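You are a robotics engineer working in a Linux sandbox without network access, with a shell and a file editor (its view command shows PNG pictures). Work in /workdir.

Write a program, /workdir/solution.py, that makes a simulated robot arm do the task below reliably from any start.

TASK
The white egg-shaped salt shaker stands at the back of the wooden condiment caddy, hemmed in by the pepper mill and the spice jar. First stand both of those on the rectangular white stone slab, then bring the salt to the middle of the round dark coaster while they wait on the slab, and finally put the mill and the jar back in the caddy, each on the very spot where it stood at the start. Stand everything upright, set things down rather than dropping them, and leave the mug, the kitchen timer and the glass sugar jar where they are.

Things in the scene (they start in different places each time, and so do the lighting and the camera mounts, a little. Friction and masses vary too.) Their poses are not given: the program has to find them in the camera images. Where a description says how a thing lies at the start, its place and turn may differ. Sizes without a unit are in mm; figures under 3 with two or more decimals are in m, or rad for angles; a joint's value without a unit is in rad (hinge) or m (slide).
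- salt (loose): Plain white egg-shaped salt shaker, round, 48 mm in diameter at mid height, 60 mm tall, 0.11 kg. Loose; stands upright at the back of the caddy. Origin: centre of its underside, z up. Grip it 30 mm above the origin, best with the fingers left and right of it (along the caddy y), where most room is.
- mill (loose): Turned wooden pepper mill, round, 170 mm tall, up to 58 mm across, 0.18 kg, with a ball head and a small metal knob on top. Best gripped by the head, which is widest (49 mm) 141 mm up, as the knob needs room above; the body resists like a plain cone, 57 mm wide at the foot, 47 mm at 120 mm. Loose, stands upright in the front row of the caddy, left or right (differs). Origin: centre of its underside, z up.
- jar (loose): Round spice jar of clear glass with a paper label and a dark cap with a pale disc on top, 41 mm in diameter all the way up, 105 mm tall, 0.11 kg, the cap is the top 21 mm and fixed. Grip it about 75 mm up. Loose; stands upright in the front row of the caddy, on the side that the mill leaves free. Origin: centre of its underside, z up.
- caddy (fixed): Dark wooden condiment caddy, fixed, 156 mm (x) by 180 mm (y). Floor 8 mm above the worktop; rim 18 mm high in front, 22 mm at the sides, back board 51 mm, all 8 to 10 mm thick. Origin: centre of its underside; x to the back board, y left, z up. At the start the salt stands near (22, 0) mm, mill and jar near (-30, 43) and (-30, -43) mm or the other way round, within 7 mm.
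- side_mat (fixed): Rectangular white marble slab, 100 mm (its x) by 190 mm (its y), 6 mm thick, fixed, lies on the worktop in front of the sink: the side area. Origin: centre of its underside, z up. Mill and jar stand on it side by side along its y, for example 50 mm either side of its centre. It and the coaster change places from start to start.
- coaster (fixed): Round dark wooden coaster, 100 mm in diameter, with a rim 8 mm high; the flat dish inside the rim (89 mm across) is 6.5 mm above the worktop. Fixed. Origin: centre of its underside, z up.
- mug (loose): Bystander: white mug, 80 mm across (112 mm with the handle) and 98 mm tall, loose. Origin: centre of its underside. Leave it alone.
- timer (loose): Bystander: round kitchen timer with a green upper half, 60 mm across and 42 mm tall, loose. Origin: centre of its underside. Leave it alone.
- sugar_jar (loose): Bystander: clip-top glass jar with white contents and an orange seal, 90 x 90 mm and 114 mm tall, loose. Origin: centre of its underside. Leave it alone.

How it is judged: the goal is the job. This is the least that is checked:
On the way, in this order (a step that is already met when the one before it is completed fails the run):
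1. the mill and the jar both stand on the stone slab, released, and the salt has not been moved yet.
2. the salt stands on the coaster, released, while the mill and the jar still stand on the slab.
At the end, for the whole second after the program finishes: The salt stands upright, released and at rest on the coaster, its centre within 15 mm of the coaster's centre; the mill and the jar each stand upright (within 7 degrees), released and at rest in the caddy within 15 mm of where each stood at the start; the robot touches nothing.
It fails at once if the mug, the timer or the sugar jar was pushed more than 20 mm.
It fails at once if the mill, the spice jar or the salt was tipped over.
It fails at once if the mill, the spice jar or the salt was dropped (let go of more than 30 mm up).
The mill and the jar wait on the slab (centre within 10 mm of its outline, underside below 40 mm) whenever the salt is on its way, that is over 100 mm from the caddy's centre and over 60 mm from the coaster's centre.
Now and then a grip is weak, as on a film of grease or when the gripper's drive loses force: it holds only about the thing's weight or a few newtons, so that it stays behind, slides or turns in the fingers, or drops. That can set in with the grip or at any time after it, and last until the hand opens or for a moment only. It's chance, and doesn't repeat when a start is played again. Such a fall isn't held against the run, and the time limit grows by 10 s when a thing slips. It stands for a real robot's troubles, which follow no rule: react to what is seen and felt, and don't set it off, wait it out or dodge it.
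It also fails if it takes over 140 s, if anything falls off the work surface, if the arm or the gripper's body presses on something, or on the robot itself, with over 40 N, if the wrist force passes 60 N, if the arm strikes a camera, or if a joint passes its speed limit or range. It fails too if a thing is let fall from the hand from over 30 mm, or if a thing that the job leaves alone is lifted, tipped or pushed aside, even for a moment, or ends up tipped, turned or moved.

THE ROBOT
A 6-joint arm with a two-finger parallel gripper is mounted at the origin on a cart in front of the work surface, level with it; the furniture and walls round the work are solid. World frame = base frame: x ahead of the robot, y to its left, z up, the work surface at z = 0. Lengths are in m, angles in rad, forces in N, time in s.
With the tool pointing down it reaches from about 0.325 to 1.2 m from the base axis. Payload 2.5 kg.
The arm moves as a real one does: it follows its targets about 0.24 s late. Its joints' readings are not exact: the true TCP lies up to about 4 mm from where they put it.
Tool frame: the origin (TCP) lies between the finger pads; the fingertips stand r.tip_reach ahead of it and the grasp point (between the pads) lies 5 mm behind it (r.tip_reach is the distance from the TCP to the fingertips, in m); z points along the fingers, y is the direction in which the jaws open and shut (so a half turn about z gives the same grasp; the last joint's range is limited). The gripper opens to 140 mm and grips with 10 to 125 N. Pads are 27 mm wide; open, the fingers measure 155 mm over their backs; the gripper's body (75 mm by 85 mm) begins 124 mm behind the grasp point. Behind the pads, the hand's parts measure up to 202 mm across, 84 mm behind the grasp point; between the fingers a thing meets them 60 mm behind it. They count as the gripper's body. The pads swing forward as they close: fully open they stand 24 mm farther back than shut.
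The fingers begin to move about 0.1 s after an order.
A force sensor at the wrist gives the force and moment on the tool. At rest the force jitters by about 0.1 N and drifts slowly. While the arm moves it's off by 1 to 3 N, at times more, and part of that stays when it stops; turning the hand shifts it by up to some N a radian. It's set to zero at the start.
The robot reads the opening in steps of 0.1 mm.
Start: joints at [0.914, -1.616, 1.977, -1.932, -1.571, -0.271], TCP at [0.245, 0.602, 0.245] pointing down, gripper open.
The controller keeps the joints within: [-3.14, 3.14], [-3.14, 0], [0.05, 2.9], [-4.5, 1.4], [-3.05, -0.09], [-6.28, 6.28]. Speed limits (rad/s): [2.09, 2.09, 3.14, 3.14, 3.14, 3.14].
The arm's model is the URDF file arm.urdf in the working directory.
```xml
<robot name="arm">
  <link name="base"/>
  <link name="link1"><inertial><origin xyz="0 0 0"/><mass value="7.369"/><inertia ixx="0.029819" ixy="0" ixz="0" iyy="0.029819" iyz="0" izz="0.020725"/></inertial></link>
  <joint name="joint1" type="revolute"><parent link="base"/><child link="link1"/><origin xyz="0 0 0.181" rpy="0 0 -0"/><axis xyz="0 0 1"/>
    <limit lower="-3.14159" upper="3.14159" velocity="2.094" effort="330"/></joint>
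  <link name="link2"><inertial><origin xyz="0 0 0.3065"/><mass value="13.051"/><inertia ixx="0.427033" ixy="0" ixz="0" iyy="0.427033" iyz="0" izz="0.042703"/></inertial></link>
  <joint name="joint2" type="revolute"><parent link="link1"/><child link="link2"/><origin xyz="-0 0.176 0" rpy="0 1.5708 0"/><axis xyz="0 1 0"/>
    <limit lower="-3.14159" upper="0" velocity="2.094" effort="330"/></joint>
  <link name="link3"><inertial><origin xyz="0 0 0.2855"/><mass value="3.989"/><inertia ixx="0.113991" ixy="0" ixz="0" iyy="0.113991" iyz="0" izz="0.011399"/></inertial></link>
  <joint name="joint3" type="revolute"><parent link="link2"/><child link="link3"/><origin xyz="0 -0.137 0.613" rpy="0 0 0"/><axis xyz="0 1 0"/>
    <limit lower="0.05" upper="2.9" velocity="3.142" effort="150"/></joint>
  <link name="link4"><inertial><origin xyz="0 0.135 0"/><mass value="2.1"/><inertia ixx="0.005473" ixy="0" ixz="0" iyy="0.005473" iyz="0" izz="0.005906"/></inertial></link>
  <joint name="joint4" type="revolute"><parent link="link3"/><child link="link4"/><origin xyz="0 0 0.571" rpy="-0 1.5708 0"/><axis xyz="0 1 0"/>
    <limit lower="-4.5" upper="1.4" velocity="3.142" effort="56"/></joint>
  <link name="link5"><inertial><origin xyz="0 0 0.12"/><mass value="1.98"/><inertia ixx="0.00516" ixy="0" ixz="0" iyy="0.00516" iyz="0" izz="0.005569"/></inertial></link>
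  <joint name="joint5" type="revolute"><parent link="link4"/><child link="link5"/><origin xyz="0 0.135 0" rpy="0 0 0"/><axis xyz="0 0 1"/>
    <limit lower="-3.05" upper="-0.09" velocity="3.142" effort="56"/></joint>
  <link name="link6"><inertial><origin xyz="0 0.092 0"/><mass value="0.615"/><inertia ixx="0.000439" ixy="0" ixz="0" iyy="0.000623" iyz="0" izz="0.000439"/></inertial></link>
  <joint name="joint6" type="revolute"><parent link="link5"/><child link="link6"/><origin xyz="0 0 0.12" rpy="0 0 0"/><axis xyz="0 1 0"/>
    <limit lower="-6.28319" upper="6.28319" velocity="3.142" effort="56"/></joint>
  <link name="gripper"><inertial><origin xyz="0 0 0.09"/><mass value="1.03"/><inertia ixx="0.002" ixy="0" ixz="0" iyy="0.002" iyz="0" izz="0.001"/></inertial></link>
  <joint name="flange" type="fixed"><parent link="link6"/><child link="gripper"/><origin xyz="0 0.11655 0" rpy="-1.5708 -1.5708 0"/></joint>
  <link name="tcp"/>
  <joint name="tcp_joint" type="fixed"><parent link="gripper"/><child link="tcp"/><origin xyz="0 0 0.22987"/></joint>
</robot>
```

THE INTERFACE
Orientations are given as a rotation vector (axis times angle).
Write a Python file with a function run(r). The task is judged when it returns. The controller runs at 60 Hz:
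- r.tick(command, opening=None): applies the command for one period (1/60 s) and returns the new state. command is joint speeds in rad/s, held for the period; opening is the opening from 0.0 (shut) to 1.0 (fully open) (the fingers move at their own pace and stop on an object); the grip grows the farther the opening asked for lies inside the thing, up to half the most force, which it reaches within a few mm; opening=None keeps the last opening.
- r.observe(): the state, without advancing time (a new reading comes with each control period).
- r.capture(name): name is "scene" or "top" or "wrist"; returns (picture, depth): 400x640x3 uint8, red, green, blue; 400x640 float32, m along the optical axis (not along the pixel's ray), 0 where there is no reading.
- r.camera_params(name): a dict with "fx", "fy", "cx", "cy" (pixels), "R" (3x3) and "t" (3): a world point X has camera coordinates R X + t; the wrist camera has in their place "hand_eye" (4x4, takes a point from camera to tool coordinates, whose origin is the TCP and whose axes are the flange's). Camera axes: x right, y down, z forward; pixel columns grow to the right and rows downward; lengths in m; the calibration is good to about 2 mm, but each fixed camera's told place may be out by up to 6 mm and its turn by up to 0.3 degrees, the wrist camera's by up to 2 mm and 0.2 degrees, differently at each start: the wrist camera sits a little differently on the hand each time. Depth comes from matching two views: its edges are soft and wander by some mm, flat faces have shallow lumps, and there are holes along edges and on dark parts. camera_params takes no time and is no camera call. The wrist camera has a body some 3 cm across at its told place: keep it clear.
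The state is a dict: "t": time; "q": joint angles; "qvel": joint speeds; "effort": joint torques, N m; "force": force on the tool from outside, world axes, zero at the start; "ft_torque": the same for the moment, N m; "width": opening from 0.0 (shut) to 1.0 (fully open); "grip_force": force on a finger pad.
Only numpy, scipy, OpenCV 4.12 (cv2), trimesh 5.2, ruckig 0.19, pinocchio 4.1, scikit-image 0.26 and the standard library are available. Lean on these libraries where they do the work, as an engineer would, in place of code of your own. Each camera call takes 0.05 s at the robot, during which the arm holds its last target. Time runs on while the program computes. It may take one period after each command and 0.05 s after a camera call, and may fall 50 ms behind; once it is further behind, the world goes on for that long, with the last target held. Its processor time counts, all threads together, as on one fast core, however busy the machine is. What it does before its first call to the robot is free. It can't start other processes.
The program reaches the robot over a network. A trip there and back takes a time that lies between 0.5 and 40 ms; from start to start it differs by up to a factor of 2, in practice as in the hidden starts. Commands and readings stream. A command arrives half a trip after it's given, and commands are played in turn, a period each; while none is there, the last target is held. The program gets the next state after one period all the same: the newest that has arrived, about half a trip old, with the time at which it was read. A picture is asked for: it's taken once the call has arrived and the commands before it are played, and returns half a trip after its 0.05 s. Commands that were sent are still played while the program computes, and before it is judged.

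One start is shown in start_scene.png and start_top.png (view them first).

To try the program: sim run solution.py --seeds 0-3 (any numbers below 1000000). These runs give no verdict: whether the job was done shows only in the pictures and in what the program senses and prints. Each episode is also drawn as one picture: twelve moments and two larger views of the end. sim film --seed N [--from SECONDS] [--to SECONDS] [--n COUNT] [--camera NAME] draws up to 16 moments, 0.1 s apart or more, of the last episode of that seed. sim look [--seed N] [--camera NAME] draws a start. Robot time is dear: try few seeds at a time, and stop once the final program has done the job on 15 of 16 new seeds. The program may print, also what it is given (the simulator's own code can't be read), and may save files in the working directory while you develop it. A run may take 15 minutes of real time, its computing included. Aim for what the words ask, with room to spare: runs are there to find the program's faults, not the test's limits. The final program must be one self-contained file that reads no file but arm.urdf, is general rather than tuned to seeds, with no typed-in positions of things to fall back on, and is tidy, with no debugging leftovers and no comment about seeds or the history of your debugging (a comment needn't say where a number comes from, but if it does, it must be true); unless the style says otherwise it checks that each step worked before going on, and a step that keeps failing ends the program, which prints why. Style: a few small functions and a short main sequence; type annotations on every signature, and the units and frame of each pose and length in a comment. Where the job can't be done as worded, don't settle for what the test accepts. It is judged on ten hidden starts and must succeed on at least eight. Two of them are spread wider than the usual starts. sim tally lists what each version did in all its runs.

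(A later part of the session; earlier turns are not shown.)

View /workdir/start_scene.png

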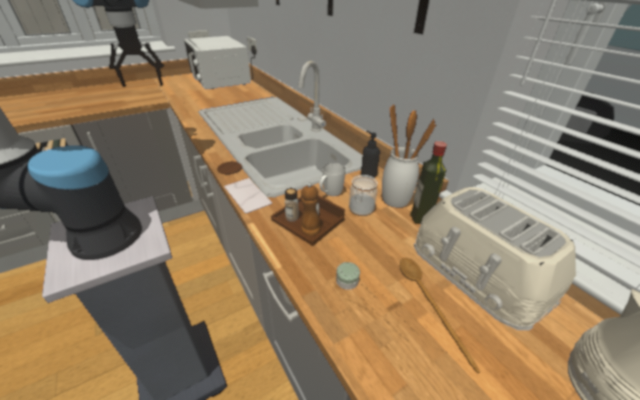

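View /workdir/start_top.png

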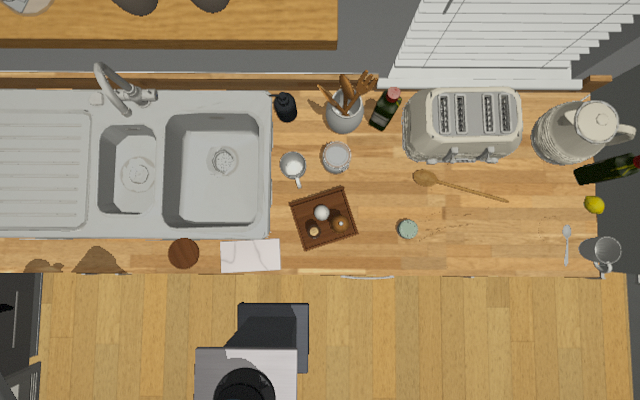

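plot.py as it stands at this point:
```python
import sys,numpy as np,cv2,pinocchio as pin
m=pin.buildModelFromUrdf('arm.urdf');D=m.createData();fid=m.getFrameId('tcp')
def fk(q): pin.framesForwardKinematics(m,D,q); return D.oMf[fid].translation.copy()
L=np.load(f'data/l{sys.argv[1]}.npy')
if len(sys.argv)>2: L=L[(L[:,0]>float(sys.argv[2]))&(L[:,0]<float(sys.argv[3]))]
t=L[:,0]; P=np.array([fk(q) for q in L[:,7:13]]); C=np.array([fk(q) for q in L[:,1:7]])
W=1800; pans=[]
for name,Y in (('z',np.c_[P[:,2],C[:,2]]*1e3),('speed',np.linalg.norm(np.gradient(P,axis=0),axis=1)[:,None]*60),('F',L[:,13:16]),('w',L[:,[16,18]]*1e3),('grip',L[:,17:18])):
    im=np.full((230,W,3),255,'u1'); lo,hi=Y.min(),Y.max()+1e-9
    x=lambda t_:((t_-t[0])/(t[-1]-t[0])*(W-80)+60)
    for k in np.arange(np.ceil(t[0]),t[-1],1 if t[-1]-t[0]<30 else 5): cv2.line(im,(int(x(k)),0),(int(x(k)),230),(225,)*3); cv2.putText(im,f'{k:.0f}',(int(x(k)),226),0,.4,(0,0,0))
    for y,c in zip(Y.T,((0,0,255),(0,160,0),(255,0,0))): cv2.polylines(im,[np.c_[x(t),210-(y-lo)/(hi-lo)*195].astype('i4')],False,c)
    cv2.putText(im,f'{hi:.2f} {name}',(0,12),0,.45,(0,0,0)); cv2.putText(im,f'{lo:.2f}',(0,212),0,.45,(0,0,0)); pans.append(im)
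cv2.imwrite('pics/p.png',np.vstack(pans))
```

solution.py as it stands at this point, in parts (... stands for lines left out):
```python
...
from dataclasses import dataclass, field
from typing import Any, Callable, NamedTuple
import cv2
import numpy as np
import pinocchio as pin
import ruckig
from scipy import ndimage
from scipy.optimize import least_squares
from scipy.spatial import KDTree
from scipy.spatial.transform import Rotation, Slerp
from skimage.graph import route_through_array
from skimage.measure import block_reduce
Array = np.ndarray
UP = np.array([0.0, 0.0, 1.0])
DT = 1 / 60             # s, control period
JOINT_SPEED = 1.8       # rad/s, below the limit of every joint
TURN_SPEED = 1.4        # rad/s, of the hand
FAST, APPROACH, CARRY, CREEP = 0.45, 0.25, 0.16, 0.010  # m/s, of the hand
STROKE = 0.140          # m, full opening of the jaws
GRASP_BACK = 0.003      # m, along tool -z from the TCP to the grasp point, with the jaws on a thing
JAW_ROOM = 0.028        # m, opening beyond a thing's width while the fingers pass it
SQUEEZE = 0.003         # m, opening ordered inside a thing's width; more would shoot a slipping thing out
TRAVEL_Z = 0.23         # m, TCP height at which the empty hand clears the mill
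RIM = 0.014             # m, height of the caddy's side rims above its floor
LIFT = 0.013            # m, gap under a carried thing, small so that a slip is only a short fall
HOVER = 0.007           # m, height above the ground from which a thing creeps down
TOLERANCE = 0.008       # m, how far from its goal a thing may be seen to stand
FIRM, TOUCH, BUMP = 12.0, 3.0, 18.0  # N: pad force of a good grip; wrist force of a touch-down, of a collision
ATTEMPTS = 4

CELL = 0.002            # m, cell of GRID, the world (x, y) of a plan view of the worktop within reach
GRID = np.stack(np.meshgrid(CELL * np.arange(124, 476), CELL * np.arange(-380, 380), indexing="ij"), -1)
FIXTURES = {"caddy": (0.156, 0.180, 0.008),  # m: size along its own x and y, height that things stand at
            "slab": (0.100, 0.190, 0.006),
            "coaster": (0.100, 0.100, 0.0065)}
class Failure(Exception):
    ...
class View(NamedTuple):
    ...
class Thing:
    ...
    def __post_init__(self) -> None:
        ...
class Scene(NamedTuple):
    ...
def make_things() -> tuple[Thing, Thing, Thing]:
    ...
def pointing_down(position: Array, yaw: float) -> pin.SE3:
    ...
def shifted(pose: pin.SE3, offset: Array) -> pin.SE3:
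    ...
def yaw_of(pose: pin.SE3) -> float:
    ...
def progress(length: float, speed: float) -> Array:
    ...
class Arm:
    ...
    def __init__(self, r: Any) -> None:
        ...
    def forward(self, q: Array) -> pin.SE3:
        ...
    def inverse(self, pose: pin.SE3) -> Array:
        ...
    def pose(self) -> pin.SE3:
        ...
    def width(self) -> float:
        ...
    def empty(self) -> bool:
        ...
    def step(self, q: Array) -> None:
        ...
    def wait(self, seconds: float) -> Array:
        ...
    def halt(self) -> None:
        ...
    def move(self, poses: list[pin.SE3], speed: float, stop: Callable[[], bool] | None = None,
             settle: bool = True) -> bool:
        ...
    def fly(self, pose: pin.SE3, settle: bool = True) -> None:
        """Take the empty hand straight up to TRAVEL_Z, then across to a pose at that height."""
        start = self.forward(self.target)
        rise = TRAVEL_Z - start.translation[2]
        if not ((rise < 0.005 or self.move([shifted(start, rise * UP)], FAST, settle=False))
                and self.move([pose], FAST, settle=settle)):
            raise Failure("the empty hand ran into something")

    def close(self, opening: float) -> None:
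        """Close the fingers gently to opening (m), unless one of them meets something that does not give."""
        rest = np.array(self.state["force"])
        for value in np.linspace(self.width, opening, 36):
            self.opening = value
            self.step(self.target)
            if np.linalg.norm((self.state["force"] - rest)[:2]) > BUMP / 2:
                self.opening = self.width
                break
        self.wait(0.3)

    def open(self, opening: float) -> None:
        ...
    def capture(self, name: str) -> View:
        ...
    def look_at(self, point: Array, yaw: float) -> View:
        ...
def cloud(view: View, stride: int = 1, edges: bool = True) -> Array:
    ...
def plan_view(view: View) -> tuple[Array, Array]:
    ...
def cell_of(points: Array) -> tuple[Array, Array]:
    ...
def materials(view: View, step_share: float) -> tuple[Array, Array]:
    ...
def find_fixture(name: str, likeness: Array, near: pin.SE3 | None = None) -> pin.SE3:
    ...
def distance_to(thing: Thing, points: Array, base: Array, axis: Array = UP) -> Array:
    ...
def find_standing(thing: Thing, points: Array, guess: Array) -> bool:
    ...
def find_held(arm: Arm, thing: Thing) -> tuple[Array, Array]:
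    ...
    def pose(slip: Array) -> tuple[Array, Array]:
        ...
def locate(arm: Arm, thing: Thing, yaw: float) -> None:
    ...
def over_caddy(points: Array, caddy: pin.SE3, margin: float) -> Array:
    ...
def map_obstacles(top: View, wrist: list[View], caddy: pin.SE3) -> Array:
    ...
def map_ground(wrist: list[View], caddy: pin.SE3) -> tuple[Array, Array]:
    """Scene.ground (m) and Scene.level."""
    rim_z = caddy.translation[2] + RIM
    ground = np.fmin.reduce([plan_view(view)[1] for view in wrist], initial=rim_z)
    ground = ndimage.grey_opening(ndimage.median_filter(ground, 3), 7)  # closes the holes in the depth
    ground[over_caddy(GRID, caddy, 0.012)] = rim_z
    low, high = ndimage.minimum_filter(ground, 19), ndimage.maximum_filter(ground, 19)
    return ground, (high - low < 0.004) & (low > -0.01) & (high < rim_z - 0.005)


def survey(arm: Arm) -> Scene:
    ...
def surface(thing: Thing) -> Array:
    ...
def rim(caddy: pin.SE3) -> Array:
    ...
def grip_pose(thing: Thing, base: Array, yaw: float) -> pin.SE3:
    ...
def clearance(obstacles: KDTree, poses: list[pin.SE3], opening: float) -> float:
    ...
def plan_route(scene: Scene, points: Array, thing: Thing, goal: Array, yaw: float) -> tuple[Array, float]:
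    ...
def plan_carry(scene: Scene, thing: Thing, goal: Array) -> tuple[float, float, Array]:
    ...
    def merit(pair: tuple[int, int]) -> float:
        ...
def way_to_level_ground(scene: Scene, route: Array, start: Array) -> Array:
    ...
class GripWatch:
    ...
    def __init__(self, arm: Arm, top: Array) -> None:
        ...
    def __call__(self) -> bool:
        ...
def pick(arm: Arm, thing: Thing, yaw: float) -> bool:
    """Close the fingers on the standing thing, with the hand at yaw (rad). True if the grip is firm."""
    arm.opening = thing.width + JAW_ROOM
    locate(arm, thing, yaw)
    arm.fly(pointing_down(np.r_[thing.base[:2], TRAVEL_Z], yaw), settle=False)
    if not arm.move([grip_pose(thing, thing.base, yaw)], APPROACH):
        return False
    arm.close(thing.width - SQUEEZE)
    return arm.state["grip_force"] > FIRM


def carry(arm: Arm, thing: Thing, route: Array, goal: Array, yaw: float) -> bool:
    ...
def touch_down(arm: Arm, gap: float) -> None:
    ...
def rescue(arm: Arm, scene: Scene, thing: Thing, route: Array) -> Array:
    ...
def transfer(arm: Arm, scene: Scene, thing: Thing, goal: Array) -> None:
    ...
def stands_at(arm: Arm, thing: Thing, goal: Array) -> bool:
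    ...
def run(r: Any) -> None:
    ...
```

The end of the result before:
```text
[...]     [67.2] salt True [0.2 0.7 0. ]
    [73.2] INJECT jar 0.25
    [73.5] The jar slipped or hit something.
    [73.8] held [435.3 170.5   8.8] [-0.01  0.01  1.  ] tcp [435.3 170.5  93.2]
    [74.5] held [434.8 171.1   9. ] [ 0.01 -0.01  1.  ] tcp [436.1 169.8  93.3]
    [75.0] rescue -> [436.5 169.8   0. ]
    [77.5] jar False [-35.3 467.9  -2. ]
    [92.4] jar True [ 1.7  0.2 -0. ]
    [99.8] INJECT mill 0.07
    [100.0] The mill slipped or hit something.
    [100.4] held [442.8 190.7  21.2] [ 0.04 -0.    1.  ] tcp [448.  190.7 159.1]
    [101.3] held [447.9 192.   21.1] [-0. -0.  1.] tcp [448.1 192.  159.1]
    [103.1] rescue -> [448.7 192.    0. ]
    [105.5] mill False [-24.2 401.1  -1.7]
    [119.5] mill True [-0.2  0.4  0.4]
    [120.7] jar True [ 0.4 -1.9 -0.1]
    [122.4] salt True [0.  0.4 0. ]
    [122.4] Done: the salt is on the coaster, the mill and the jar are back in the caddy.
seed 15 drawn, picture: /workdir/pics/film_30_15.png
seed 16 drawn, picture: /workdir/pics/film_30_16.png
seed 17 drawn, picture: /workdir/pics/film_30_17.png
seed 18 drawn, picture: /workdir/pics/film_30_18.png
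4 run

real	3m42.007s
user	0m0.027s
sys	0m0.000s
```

```bash
cd /workdir; python plot.py 15756.5867 72 78; sim film --seed 16 --from 73.5 --to 77 --n 8 --camera wrist; sim film --seed 17 --from 68 --to 70.5 --n 4 --camera wrist; python - <<'E'
import cv2,glob,numpy as np,os
f=sorted(glob.glob('pics/part_*'),key=os.path.getmtime)[-2:]
cv2.imwrite('pics/a.png',np.vstack([cv2.imread(x) for x in f]))
for f in sorted(glob.glob('data/l15[47]*')):
    L=np.load(f); m=np.abs(L[:,18]-.045)<1e-6
    if m.any(): print(f,np.percentile(L[m,17],[25,50,75]).round(1),np.percentile(L[m,16],[25,50,75]).round(4))
E
```

View /workdir/pics/a.png

View /workdir/pics/p.png

```text
picture: /workdir/pics/part_5_16.png
picture: /workdir/pics/part_6_17.png
data/l15460.2969.npy [16.2 16.7 16.7] [0.0456 0.0456 0.0456]
data/l15756.5867.npy [15.5 17.6 27.5] [0.0456 0.046  0.046 ]
data/l15756.6087.npy [17. 17. 17.] [0.0456 0.0456 0.0456]
data/l15756.6486.npy [0.  0.2 0.2] [0.045  0.0451 0.0484]
data/l15756.7987.npy [17.1 17.1 17.1] [0.0456 0.0456 0.0456]
```

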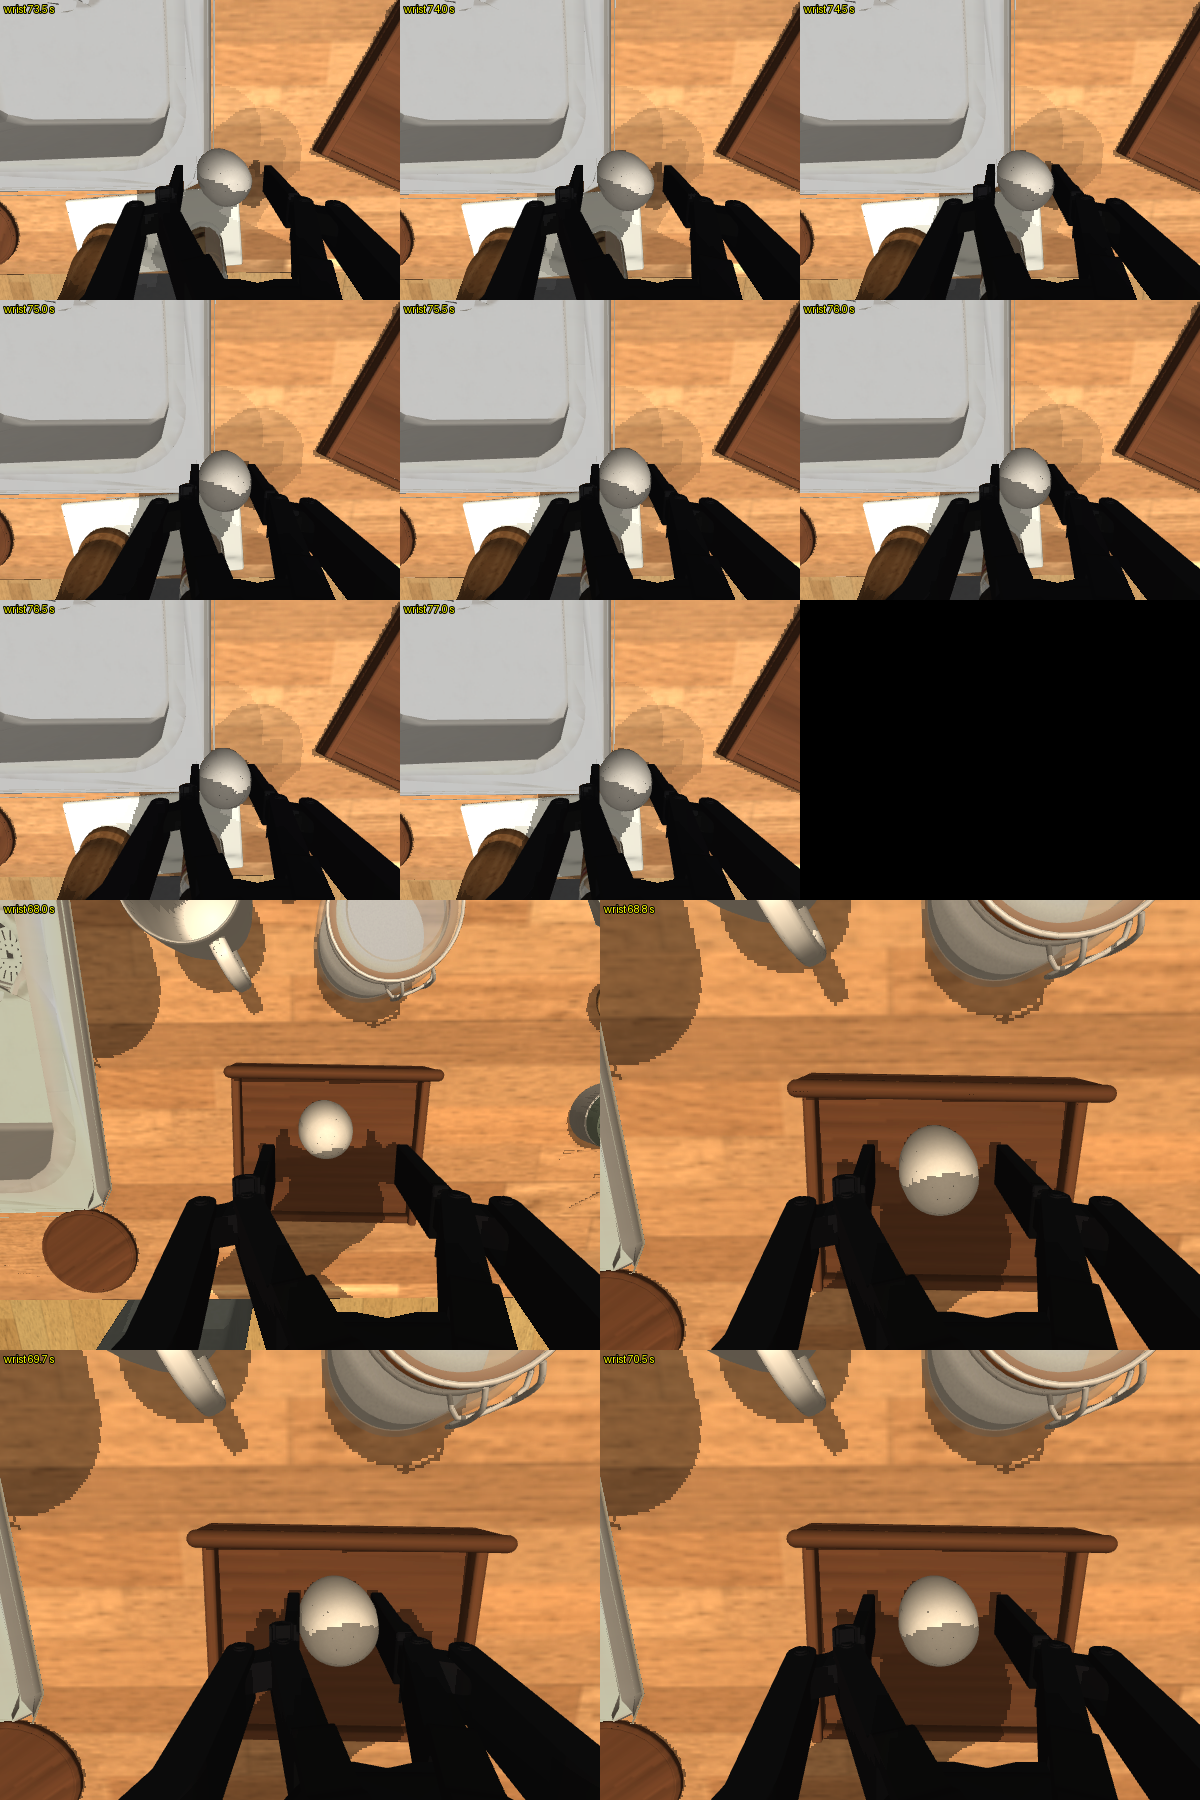

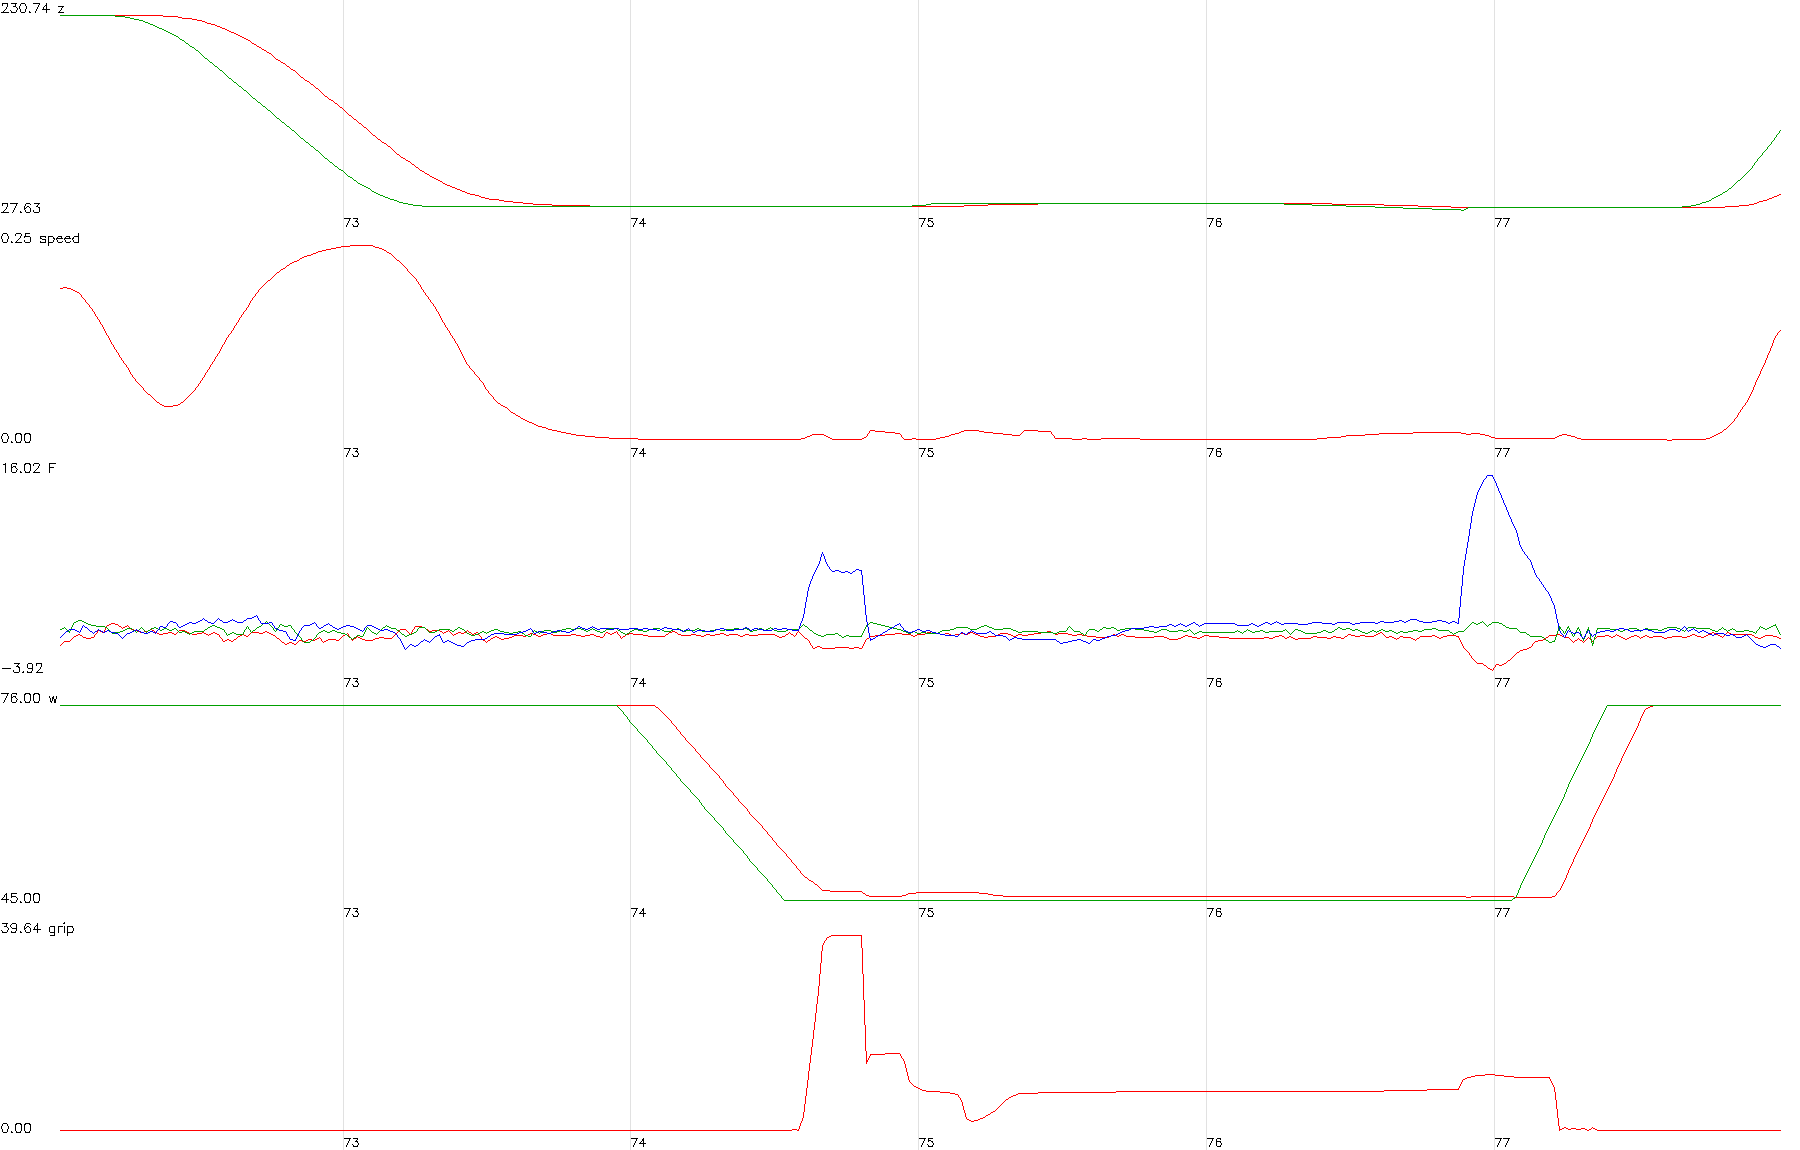

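```bash
cd /workdir; python - <<'E'
s=open('solution.py').read()
def rep(a,b):
    global s
    assert a in s,a
    s=s.replace(a,b)
a=s.index('    def close('); b=s.index('    def open(')
s=s[:a]+'''    def grip(self, width: float) -> bool:
        """Close gently on a thing about width (m) across until the grip is FIRM. False if it does not get so.

        The fingers are ordered no farther in than that takes, as they would shoot a slipping thing out.
        """
        rest = np.array(self.state["force"])
        for opening in np.r_[np.linspace(self.width, width - 0.002, 36), np.linspace(width - 0.002, width - 0.01, 60)]:
            self.opening = opening
            self.step(self.target)
            if np.linalg.norm((self.state["force"] - rest)[:2]) > BUMP / 2:  # one finger has met something fixed
                return False
            if self.state["grip_force"] > FIRM:
                break
        self.wait(0.35)
        return self.state["grip_force"] > FIRM

'''+s[b:]
rep('''    if not arm.move([grip_pose(thing, thing.base, yaw)], APPROACH):
        return False
    arm.close(thing.width - SQUEEZE)
    return arm.state["grip_force"] > FIRM
''','''    return arm.move([grip_pose(thing, thing.base, yaw)], APPROACH) and arm.grip(thing.width)
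''')
import re
s=re.sub(r'SQUEEZE = .*\n','',s)
rep('FIRM, TOUCH, BUMP = 12.0','FIRM, TOUCH, BUMP = 15.0')
rep('''# closes the holes in the depth''','''# removes the depth holes along edges''')
open('solution.py','w').write(s)
E
sed -n '225,600p' solution.py; awk 'length>120' solution.py; cat solution.py devtail.py > dev.py; sim run dev.py --seeds 17,100-102
```

```text
    def open(self, opening: float) -> None:
        """Open the fingers to opening (m)."""
        for value in np.linspace(self.width, opening, 20):
            self.opening = value
            self.step(self.target)
        self.wait(0.2)

    def capture(self, name: str) -> View:
        """Take a picture with the named camera."""
        colour, depth = self.r.capture(name)
        p, self.state = self.r.camera_params(name), self.r.observe()
        pose = self.pose * self.hand_eye if name == "wrist" else pin.SE3(np.array(p["R"]), np.array(p["t"])).inverse()
        return View(colour, depth, np.array([[p["fx"], 0, p["cx"]], [0, p["fy"], p["cy"]], [0, 0, 1]]), pose)

    def look_at(self, point: Array, yaw: float) -> View:
        """Picture from TRAVEL_Z with the wrist camera straight above point (m) and the hand at yaw (rad)."""
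        hand = pointing_down(np.r_[point[:2], TRAVEL_Z], yaw)
        self.fly(shifted(hand, -(hand.rotation @ self.hand_eye.translation) * [1, 1, 0]))
        return self.capture("wrist")


# ---------------------------------------------------------------- perception

def cloud(view: View, stride: int = 1, edges: bool = True) -> Array:
    """World points (m) of a view, with or without the smeared pixels at depth edges."""
    spread = cv2.morphologyEx(view.depth, cv2.MORPH_GRADIENT, np.ones((3, 3), np.uint8))
    good = (view.depth > 0) & (edges | (spread < 0.04 * view.depth))
    v, u = stride * np.array(np.nonzero(good[::stride, ::stride]))
    rays = np.c_[u, v, np.ones(len(u))] @ (view.pose.rotation @ np.linalg.inv(view.K)).T
    return rays * view.depth[v, u, None] + view.pose.translation


def plan_view(view: View) -> tuple[Array, Array]:
    """Colour and height (m, NaN if unseen) of what the view shows at each GRID cell, at slab height."""
    projection = view.K @ view.pose.inverse().homogeneous[:3]
    cells = np.array([[0, CELL, GRID[0, 0, 0]], [CELL, 0, GRID[0, 0, 1]], [0, 0, FIXTURES["slab"][2]], [0, 0, 1]])
    v, u = np.ogrid[:view.depth.shape[0], :view.depth.shape[1]]
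    slope = (view.pose.rotation @ np.linalg.inv(view.K))[2]
    height = view.pose.translation[2] + view.depth * (slope[0] * u + slope[1] * v + slope[2])
    layers = np.dstack([view.colour, np.where(view.depth > 0, height, np.nan)]).astype(np.float32)
    layers = cv2.warpPerspective(layers, projection @ cells, GRID.shape[1::-1], borderValue=(np.nan,) * 4,
                                 flags=cv2.INTER_NEAREST | cv2.WARP_INVERSE_MAP)
    return layers[..., :3] + 1, layers[..., 3]


def cell_of(points: Array) -> tuple[Array, Array]:
    """GRID indices of world points (m)."""
    index = np.rint((points[..., :2] - GRID[0, 0]) / CELL).astype(int).clip(0, np.array(GRID.shape[:2]) - 1)
    return index[..., 0], index[..., 1]


def materials(view: View, step_share: float) -> tuple[Array, Array]:
    """How much (0 to 1) each GRID cell looks like a fixture of dark wood, and like one of white stone.

    Colour ratios, which shadows leave alone, are compared with the worktop's. step_share is the
    weight given to the fixtures' height above the worktop, which only a close view resolves.
    """
    colour, height = plan_view(view)
    green, blue = (cv2.blur(colour[..., c] / colour[..., 0], (3, 3)) for c in (1, 2))
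    wood = (np.abs(height) < 0.02) & (blue < 0.7)
    dark = ((np.median(green[wood]) - green - 0.02) / 0.08).clip(0, 1)
    white = ((blue - np.median(blue[wood]) - 0.1) / 0.2).clip(0, 1)
    step = ((height - np.median(height[wood]) - 0.001) / 0.004).clip(0, 1)
    return tuple(np.nan_to_num((1 - step_share) * hue + step_share * step) * (height > -0.03) for hue in (dark, white))


def find_fixture(name: str, likeness: Array, near: pin.SE3 | None = None) -> pin.SE3:
    """Pose, close to near if given, at which the fixture's outline best fits a GRID map from materials()."""
    size_x, size_y, z = FIXTURES[name]
    x, y = CELL * np.mgrid[-70:71, -70:71]
    window, yaws = np.s_[:, :], np.radians(np.arange(-66, 67, 6))
    if near is not None:
        window = tuple(slice(max(i - 85, 0), i + 86) for i in cell_of(near.translation))
        yaws = yaw_of(near) + np.radians(np.arange(-6, 7, 1.5))
    matches = []
    for yaw in [0.0] if name == "coaster" else yaws:
        c, s = np.cos(yaw), np.sin(yaw)
        outside = (np.hypot(x, y) - size_x / 2 if name == "coaster" else
                   np.maximum(abs(c * x + s * y) - size_x / 2, abs(c * y - s * x) - size_y / 2))
        inside, border = outside < 0, (outside >= 0) & (outside < 0.016)
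        kernel = (inside / inside.sum() - border / border.sum()).astype(np.float32)
        contrast = cv2.filter2D(likeness[window].astype(np.float32), -1, kernel, borderType=cv2.BORDER_CONSTANT)
        matches.append((contrast.max(), yaw, *GRID[window].reshape(-1, 2)[contrast.argmax()]))
    score, yaw, *centre = max(matches)
    if score < 0.2:
        raise Failure(f"cannot find the {name}")
    return pin.SE3(pin.exp3(yaw * UP), np.r_[centre, z])


def distance_to(thing: Thing, points: Array, base: Array, axis: Array = UP) -> Array:
    """Distance (m) of points (m) from the thing's surface, were its underside at base (m) and its top along axis."""
    height = (points - base) @ axis
    radius = np.linalg.norm(points - base - np.outer(height, axis), axis=1)
    corners = thing.profile @ np.array([1, 1j])
    offset, edge = (radius + 1j * height)[:, None] - corners[:-1], np.diff(corners)
    return np.abs(offset - (offset / edge).real.clip(0, 1) * edge).min(axis=1)


def find_standing(thing: Thing, points: Array, guess: Array) -> bool:
    """Fit the thing, standing within about 2 cm of guess (m), to points (m) and update its base."""
    spread, z = np.linalg.norm((points - guess)[:, :2], axis=1), points[:, 2]
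    around = z[(spread < thing.radius + 0.03) & (np.abs(z - 0.005) < 0.015)]
    ground = np.median(around) if len(around) else np.nan
    top = points[(spread < thing.radius + 0.015) & (np.abs(z - ground - thing.height + 0.01) < 0.025)]
    if len(top) < 150:
        return False
    top = top[::len(top) // 400 + 1]
    fit = least_squares(lambda base: distance_to(thing, top, base), np.r_[np.median(top[:, :2], axis=0), ground],
                        loss="cauchy", f_scale=0.002, x_scale=0.01, max_nfev=20)
    if np.mean(fit.fun < 0.004) < 0.7 or not -0.007 < fit.x[2] - ground < 0.012:
        return False
    thing.base = fit.x
    return True


def find_held(arm: Arm, thing: Thing) -> tuple[Array, Array]:
    """Underside (m) and axis of a thing that may have slid or turned between the pads."""
    points, hand = cloud(arm.capture("wrist"), edges=False), arm.pose
    local = (points - hand.translation) @ hand.rotation
    points = points[(np.abs(local - [0, 0, 0.06]) < [0.06, 0.014, 0.11]).all(axis=1) & (points[:, 2] > 0.035)]
    points = points[::len(points) // 400 + 1]

    def pose(slip: Array) -> tuple[Array, Array]:
        """For slip = (m along tool x, m along tool z, rad about tool y)."""
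        axis = hand.rotation @ np.array([np.sin(slip[2]), 0.0, -np.cos(slip[2])])
        return hand.act(np.array([slip[0], 0.0, slip[1] - GRASP_BACK])) - thing.grip * axis, axis

    fits = [least_squares(lambda slip: np.r_[distance_to(thing, points, *pose(slip)), np.full(30, 0.01 * slip[2])],
                          [0.0, slide, 0.0], loss="cauchy", f_scale=0.002, x_scale=[0.01, 0.01, 0.2], max_nfev=20)
            for slide in (0.0, 0.015, 0.03)]
    return pose(min(fits, key=lambda fit: fit.cost).x)


def locate(arm: Arm, thing: Thing, yaw: float) -> None:
    """Look down with the hand at yaw (rad) on where the thing should stand, and update its base."""
    points = cloud(arm.look_at(thing.base, yaw))
    if find_standing(thing, points, thing.base):
        return
    arm.wait(1.0)  # it may still be rocking
    points = cloud(arm.capture("wrist"))
    for offset in sorted(0.02 * (np.array(list(np.ndindex(7, 7))) - 3), key=np.linalg.norm):
        if find_standing(thing, points, thing.base + np.r_[offset, 0.0]):
            return
    raise Failure(f"the {thing.name} does not stand upright near {thing.base.round(3)}")


def over_caddy(points: Array, caddy: pin.SE3, margin: float) -> Array:
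    """Whether the (x, y) of points (m) lie within margin (m) of the caddy's outline or inside it."""
    local = (points[..., :2] - caddy.translation[:2]) @ caddy.rotation[:2, :2]
    return (np.abs(local) < np.array(FIXTURES["caddy"][:2]) / 2 + margin).all(axis=-1)


def map_obstacles(top: View, wrist: list[View], caddy: pin.SE3) -> Array:
    """Points (m) higher than the caddy's side rims, but for the fingers and the things in the caddy."""
    far, near = cloud(top), np.vstack([cloud(view, 3, edges=False) for view in wrist])
    back_board = (near - caddy.translation) @ caddy.rotation[:, 0] > 0.06
    points = np.vstack([far[(far[:, 2] < 0.4) & ~over_caddy(far, caddy, 0.018)],
                        near[(near[:, 2] < 0.19) & (back_board | ~over_caddy(near, caddy, 0.015))]])
    return points[points[:, 2] > caddy.translation[2] + RIM + 0.008]


def map_ground(wrist: list[View], caddy: pin.SE3) -> tuple[Array, Array]:
    """Scene.ground (m) and Scene.level."""
    rim_z = caddy.translation[2] + RIM
    ground = np.fmin.reduce([plan_view(view)[1] for view in wrist], initial=rim_z)
    ground = ndimage.grey_opening(ndimage.median_filter(ground, 3), 7)  # removes the depth holes along edges
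    ground[over_caddy(GRID, caddy, 0.012)] = rim_z
    low, high = ndimage.minimum_filter(ground, 19), ndimage.maximum_filter(ground, 19)
    return ground, (high - low < 0.004) & (low > -0.01) & (high < rim_z - 0.005)


def survey(arm: Arm) -> Scene:
    """Find the fixtures in the top picture, then measure them and the things with the wrist camera."""
    top = arm.capture("top")
    dark, white = materials(top, 0.0)
    caddy, slab = find_fixture("caddy", dark), find_fixture("slab", white)
    coaster = find_fixture("coaster", dark * (np.linalg.norm(GRID - caddy.translation[:2], axis=-1) > 0.11))

    strip = arm.look_at((slab.translation + coaster.translation) / 2 + [0.04, 0.0, 0.0], 0.0)
    dark, white = materials(strip, 0.5)
    slab, coaster = find_fixture("slab", white, slab), find_fixture("coaster", dark, coaster)

    close = arm.look_at(caddy.translation, yaw_of(caddy))
    caddy, points = find_fixture("caddy", materials(close, 0.5)[0], caddy), cloud(close)
    things = make_things()
    front_row, back_row = [(-0.030, 0.043, 0.0), (-0.030, -0.043, 0.0)], [(0.022, 0.0, 0.0)]  # m, caddy frame
    for thing, spots in zip(things, (front_row, front_row, back_row)):
        if not any(find_standing(thing, points, caddy.act(np.array(spot))) for spot in spots):
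            raise Failure(f"cannot find the {thing.name} in the caddy")
    offset = (things[0].base[2] - caddy.translation[2]) * UP  # m, the worktop's height as the arm reads it
    caddy, slab, coaster = (shifted(pose, offset) for pose in (caddy, slab, coaster))
    return Scene(caddy, slab, coaster, things, map_obstacles(top, [strip, close], caddy),
                 *map_ground([strip, close], caddy))


# ---------------------------------------------------------------- planning

def surface(thing: Thing) -> Array:
    """Points (m) about 1 cm apart on the thing where it was last seen."""
    heights = np.arange(thing.height - 0.001, 0, -0.01)
    radii = np.interp(heights, thing.profile[1:-1, 1], thing.profile[1:-1, 0])
    return thing.base + [(r * np.cos(a), r * np.sin(a), h)
                         for r, h in zip(radii, heights) for a in np.arange(16) * np.pi / 8]


def rim(caddy: pin.SE3) -> Array:
    """Points (m) along the top of the caddy's rim."""
    corners = np.array([(-1, -1), (-1, 1), (1, 1), (1, -1), (-1, -1)]) * (np.array(FIXTURES["caddy"][:2]) / 2 - 0.004)
    outline = np.linspace(corners[:-1], corners[1:], 40).reshape(-1, 2)
    return np.c_[outline, np.full(len(outline), RIM)] @ caddy.rotation.T + caddy.translation


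def grip_pose(thing: Thing, base: Array, yaw: float) -> pin.SE3:
    """Hand pose at yaw (rad) that holds the thing upright with its underside at base (m)."""
    return pointing_down(base + (thing.grip - GRASP_BACK) * UP, yaw)


def clearance(obstacles: KDTree, poses: list[pin.SE3], opening: float) -> float:
    """Least distance (m, at most 0.025) to the obstacles from the hand, open by opening (m), at any of the poses."""
    z, half_x, half_y = np.transpose([  # m, tool frame: sections of the hand from its body to the fingertips
        (-0.200, 0.038, 0.045), (-0.129, 0.038, 0.065), (-0.128, 0.020, 0.065), (-0.089, 0.020, 0.060 + 0.3 * opening),
        (-0.045, 0.014, 0.016 + opening / 2), (0.014, 0.014, 0.008 + opening / 2)])
    hand = np.array([(i * np.interp(k, z, half_x), j * np.interp(k, z, half_y), k)
                     for k in np.linspace(0.014, -0.168, 15) for i in (-1, 1) for j in (-1, -0.6, 0.6, 1)])
    points = np.vstack([hand @ p.rotation.T + p.translation for p in poses])
    return min(obstacles.query(points, distance_upper_bound=0.025)[0].min(), 0.025)


def plan_route(scene: Scene, points: Array, thing: Thing, goal: Array, yaw: float) -> tuple[Array, float]:
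    """Smooth way (m) for the thing's underside, LIFT above the ground, to above goal (m), and its cost.

    It keeps the thing and the finger links, with the hand at yaw (rad), off the obstacle points (m),
    keeps away from the sink and the worktop's edge, and prefers level ground.
    """
    at_links = points[points[:, 2] > goal[2] + LIFT + thing.grip + 0.035]
    link_reach = np.outer([-0.07, -0.035, 0.035, 0.07], pointing_down(goal, yaw).rotation[:, 1])  # m
    free = np.ones(GRID.shape[:2], bool)
    free[cell_of(np.vstack([points, *(at_links + reach for reach in link_reach)]))] = False
    gap = 2 * CELL * ndimage.distance_transform_edt(block_reduce(free, 2, np.min)) - thing.radius
    brink = 2 * CELL * ndimage.distance_transform_edt(scene.ground[::2, ::2] > -0.02)
    cost = (1 + 300 * (1 - gap / 0.022).clip(0) ** 2 + 10 * (1 - brink / 0.07).clip(0) ** 2
            + 20 * (brink < 0.005) + 1.5 * ~scene.level[::2, ::2])
    cells, total = route_through_array(cost, *(np.array(cell_of(p)) // 2 for p in (thing.base, goal)))
    way = np.vstack([[thing.base[:2]] * 12, GRID[::2, ::2][tuple(np.transpose(cells))], [goal[:2]] * 12])
    under = ndimage.maximum_filter(scene.ground[::2, ::2], 25)[tuple(i // 2 for i in cell_of(way))]
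    way = np.c_[way, np.maximum(under, scene.slab.translation[2]) + LIFT]
    return ndimage.gaussian_filter1d(way, 3, axis=0, mode="nearest"), total


def plan_carry(scene: Scene, thing: Thing, goal: Array) -> tuple[float, float, Array]:
    """Hand yaws (rad) for the pick and for the way to goal (m) that leave most room, and that way (m)."""
    points = np.vstack([scene.fixed, *(surface(other) for other in scene.things if other is not thing)])
    tree = KDTree(np.vstack([points, rim(scene.caddy)]))
    yaws, wide = np.radians(np.arange(-90, 91, 15)), thing.width + JAW_ROOM
    routes, costs = zip(*(plan_route(scene, points, thing, goal, yaw) for yaw in yaws))
    grip = [min(clearance(tree, [grip_pose(thing, thing.base, yaw)], w) for w in (wide, thing.width)) for yaw in yaws]
    turn = [clearance(tree, [grip_pose(thing, routes[0][0], yaw)], thing.width) for yaw in yaws]
    rest = [min(clearance(tree, [grip_pose(thing, p, yaw) for p in route[::5]], thing.width),
                clearance(tree, [grip_pose(thing, goal, yaw)], wide)) for yaw, route in zip(yaws, routes)]

    def merit(pair: tuple[int, int]) -> float:
        a, b = pair
        rooms = [grip[a], min(turn[min(pair):max(pair) + 1]), rest[b]]
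        effort = 0.002 * abs(yaws[a] - yaws[b]) + 0.001 * abs(yaws[a]) + 3e-5 * costs[b]
        return min(rooms) + 0.3 * sum(rooms) - effort

    a, b = max(np.ndindex(len(yaws), len(yaws)), key=merit)
    return yaws[a], yaws[b], routes[b]


def way_to_level_ground(scene: Scene, route: Array, start: Array) -> Array:
    """The stretch of route (m) from start (m) to the nearest spot where a thing can stand."""
    distance, level = np.linalg.norm((route - start)[:, :2], axis=1), scene.level[cell_of(route)]
    level[[0, -1]] = True
    here, there = distance.argmin(), np.where(level, distance, np.inf).argmin()
    return route[np.linspace(here, there, abs(there - here) + 1).round().astype(int)]


# ---------------------------------------------------------------- handling

class GripWatch:
    """Tells, when called once a period, whether the grip has failed or the thing has moved in it."""

    def __init__(self, arm: Arm, top: Array) -> None:
        """top (m) is where the top of the held thing is now."""
        view = arm.capture("wrist")
        u, v, w = view.K @ view.pose.actInv(top)
        self.patch = np.s_[int(v / w) - 20:int(v / w) + 21, int(u / w) - 20:int(u / w) + 21]
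        self.depth = view.depth[self.patch]  # m, from the wrist camera to the thing's top
        self.arm, self.force, self.calls = arm, arm.state["grip_force"], 0

    def __call__(self) -> bool:
        self.calls += 1
        if self.arm.state["grip_force"] < self.force / 2:
            return True
        if self.calls % 9:
            return False
        depth = self.arm.capture("wrist").depth[self.patch]
        seen = (depth > 0) & (self.depth > 0)
        return not seen.any() or np.median(np.abs(depth - self.depth)[seen]) > 0.005


def pick(arm: Arm, thing: Thing, yaw: float) -> bool:
    """Close the fingers on the standing thing, with the hand at yaw (rad). True if the grip is firm."""
    arm.opening = thing.width + JAW_ROOM
    locate(arm, thing, yaw)
    arm.fly(pointing_down(np.r_[thing.base[:2], TRAVEL_Z], yaw), settle=False)
    return arm.move([grip_pose(thing, thing.base, yaw)], APPROACH) and arm.grip(thing.width)


def carry(arm: Arm, thing: Thing, route: Array, goal: Array, yaw: float) -> bool:
    """Lift the thing, turn to yaw (rad) and take it along route (m) to HOVER above goal (m). False if it slips."""
    slipped = GripWatch(arm, thing.base + thing.height * UP)
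    return (arm.move([grip_pose(thing, route[0], yaw_of(arm.pose))], CARRY, slipped)
            and arm.move([grip_pose(thing, point, yaw) for point in route], CARRY, slipped, settle=False)
            and arm.move([grip_pose(thing, goal + HOVER * UP, yaw)], CARRY, slipped))


def touch_down(arm: Arm, gap: float) -> None:
    """Creep down over a gap (m) until the load is felt to land, or, sliding in a weak grip, must have."""
    rest = min(arm.wait(0.15)[2], TOUCH)  # N; a higher reading is contact already
    arm.move([shifted(arm.pose, -(gap + 0.008) * UP)], CREEP, lambda: arm.state["force"][2] - rest > TOUCH)
    arm.wait(0.15)


def rescue(arm: Arm, scene: Scene, thing: Thing, route: Array) -> Array:
    """After a slip on route (m), stand what the fingers still hold on level ground. Returns about where it is (m)."""
    arm.wait(0.3)
    if not arm.empty():
        base, axis = find_held(arm, thing)
        righting, hand = Rotation.align_vectors([UP], [axis])[0].as_matrix(), shifted(arm.pose, -base)
        way = way_to_level_ground(scene, route, base)
        if np.linalg.norm((way[-1] - base)[:2]) < 0.005:
            arm.move([pin.SE3(righting, base) * hand], CARRY / 2, arm.empty)
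        else:
            poses, slipped = [pin.SE3(righting, p) * hand for p in way], GripWatch(arm, base + thing.height * axis)
            if arm.move(poses[:1], CARRY / 2, slipped):
                arm.move(poses, CARRY / 2, slipped)
    if not arm.empty():
        touch_down(arm, max(find_held(arm, thing)[0][2], 0.0))
    return arm.pose.translation * [1, 1, 0]


def transfer(arm: Arm, scene: Scene, thing: Thing, goal: Array) -> None:
    """Stand the thing with its underside at goal (m), gripping anew until it is seen to stand there."""
    for _ in range(ATTEMPTS):
        pick_yaw, yaw, route = plan_carry(scene, thing, goal)
        if not pick(arm, thing, pick_yaw):
            print(f"No firm grip on the {thing.name}.")
        elif carry(arm, thing, route, goal, yaw):
            touch_down(arm, HOVER)
            thing.base = goal
        else:
            print(f"The {thing.name} slipped or hit something.")
            thing.base = rescue(arm, scene, thing, route)
        arm.open(thing.width + JAW_ROOM)
        if stands_at(arm, thing, goal):
            return
    raise Failure(f"the {thing.name} is not in its place after {ATTEMPTS} attempts")


def stands_at(arm: Arm, thing: Thing, goal: Array) -> bool:
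    """Look whether the thing stands upright at goal (m)."""
    locate(arm, thing, yaw_of(arm.pose))
    return np.linalg.norm((thing.base - goal)[:2]) < TOLERANCE


def run(r: Any) -> None:
    cv2.setNumThreads(1)
    arm = Arm(r)
    try:
        scene = survey(arm)
        mill, jar, salt = scene.things
        near, far = sorted((scene.slab.act(np.array([-0.008, y, 0.0])) for y in (-0.05, 0.05)),  # m, slab frame
                           key=lambda spot: np.linalg.norm(spot - scene.caddy.translation))
        parking = [(mill, far), (jar, near)]
seed 17: ran (93.75 s, 2.2 s of it while the program computed)
  peaks (forces smoothed over 0.04 s; joint_speed as a share of its limit): {'wrist_N': 18.45, 'joint_speed': 0.57}
  printed:
    [0.0] tag 16017.5557
    [9.5] pick mill True 25.3 46.4 0.0
    [21.1] mill True [-0.  -0.2  0.1]
    [27.2] pick jar True 33.0 39.4 45.0
    [38.9] jar True [ 0.4  0.  -0.2]
    [45.0] pick salt True 27.0 43.4 0.0
    [54.6] salt True [-0.   0.5  0.1]
    [60.1] pick jar True 32.9 39.4 -45.0
    [72.1] jar True [ 1.6 -0.2  0. ]
    [77.9] pick mill True 25.2 46.4 0.0
    [89.5] mill True [-0.4  0.2  0.2]
    [90.7] jar True [ 0.8  0.7 -0. ]
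    [92.4] salt True [-0.2  0.7  0.2]
    [92.4] Done: the salt is on the coaster, the mill and the jar are back in the caddy.
seed 100: ran (98.05 s, 2.32 s of it while the program computed)
  peaks (forces smoothed over 0.04 s; joint_speed as a share of its limit): {'wrist_N': 22.39, 'joint_speed': 0.54}
  printed:
    [0.0] tag 16017.5756
    [10.1] pick mill True 27.1 46.8 0.0
    [23.2] mill True [-0.4 -0.4 -0.2]
    [29.1] pick jar True 35.3 39.4 -45.0
    [40.7] jar True [ 0.7  2.  -0.3]
    [47.1] pick salt True 28.4 44.4 -30.0
    [57.6] salt True [ 1.2  1.  -0.1]
    [62.9] pick jar True 35.3 39.4 -45.0
    [74.6] jar True [1.7 1.1 0.1]
    [80.3] pick mill True 27.2 46.8 0.0
    [93.7] mill True [-1.   0.2  0.1]
    [95.0] jar True [-1.  -0.8  0.1]
    [96.7] salt True [ 0.3  0.3 -0.3]
    [96.7] Done: the salt is on the coaster, the mill and the jar are back in the caddy.
seed 101: ran (91.82 s, 2.58 s of it while the program computed)
  peaks (forces smoothed over 0.04 s; joint_speed as a share of its limit): {'wrist_N': 20.09, 'joint_speed': 0.6}
  printed:
    [0.0] tag 16017.6980
    [9.6] pick mill True 26.8 46.6 0.0
    [18.5] mill True [-0.6  0.2 -0.3]
    [24.2] pick jar True 35.9 39.4 45.0
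    [33.2] jar True [-2.2  1.8 -0.7]
    [39.0] pick salt False 14.4 44.4 0.0
    [39.0] No firm grip on the salt.
    [41.7] salt False [ 7.300e+01 -5.123e+02 -2.000e-01]
    [46.4] pick salt True 28.1 43.9 0.0
    [58.3] salt True [ 0.8  1.8 -0.4]
    [63.6] pick jar True 35.8 39.4 -45.0
    [72.8] jar True [ 0.9  2.1 -0.1]
    [77.9] pick mill True 26.7 46.6 0.0
    [86.8] mill True [-0.1  0.7 -0.1]
    [88.1] jar True [-1.8 -0.  -0.2]
    [90.5] salt True [ 0.   2.  -0.5]
    [90.5] Done: the salt is on the coaster, the mill and the jar are back in the caddy.
seed 102: ran (84.41 s, 2.17 s of it while the program computed)
  peaks (forces smoothed over 0.04 s; joint_speed as a share of its limit): {'wrist_N': 20.32, 'joint_speed': 0.53}
  printed:
    [0.0] tag 16017.6831
    [9.6] pick mill True 27.5 46.9 0.0
    [19.6] mill True [ 0.1 -0.  -0.4]
    [24.9] pick jar True 36.8 39.4 -45.0
    [33.2] jar True [ 1.3  1.5 -0.7]
    [39.0] pick salt True 28.0 44.8 -15.0
    [51.0] salt True [-0.5  0.1 -0.7]
    [56.2] pick jar True 36.9 39.4 -45.0
    [64.7] jar True [ 2.7 -1.   0.2]
    [69.7] pick mill True 27.6 46.9 0.0
    [79.6] mill True [-0.1 -0.1 -0.2]
    [80.9] jar True [0.1 1.1 0.3]
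    [83.1] salt True [-0.8  0.2 -0.5]
    [83.1] Done: the salt is on the coaster, the mill and the jar are back in the caddy.
seed 17 drawn, picture: /workdir/pics/film_34_17.png
seed 100 drawn, picture: /workdir/pics/film_34_100.png
seed 101 drawn, picture: /workdir/pics/film_34_101.png
seed 102 drawn, picture: /workdir/pics/film_34_102.png
4 run
```

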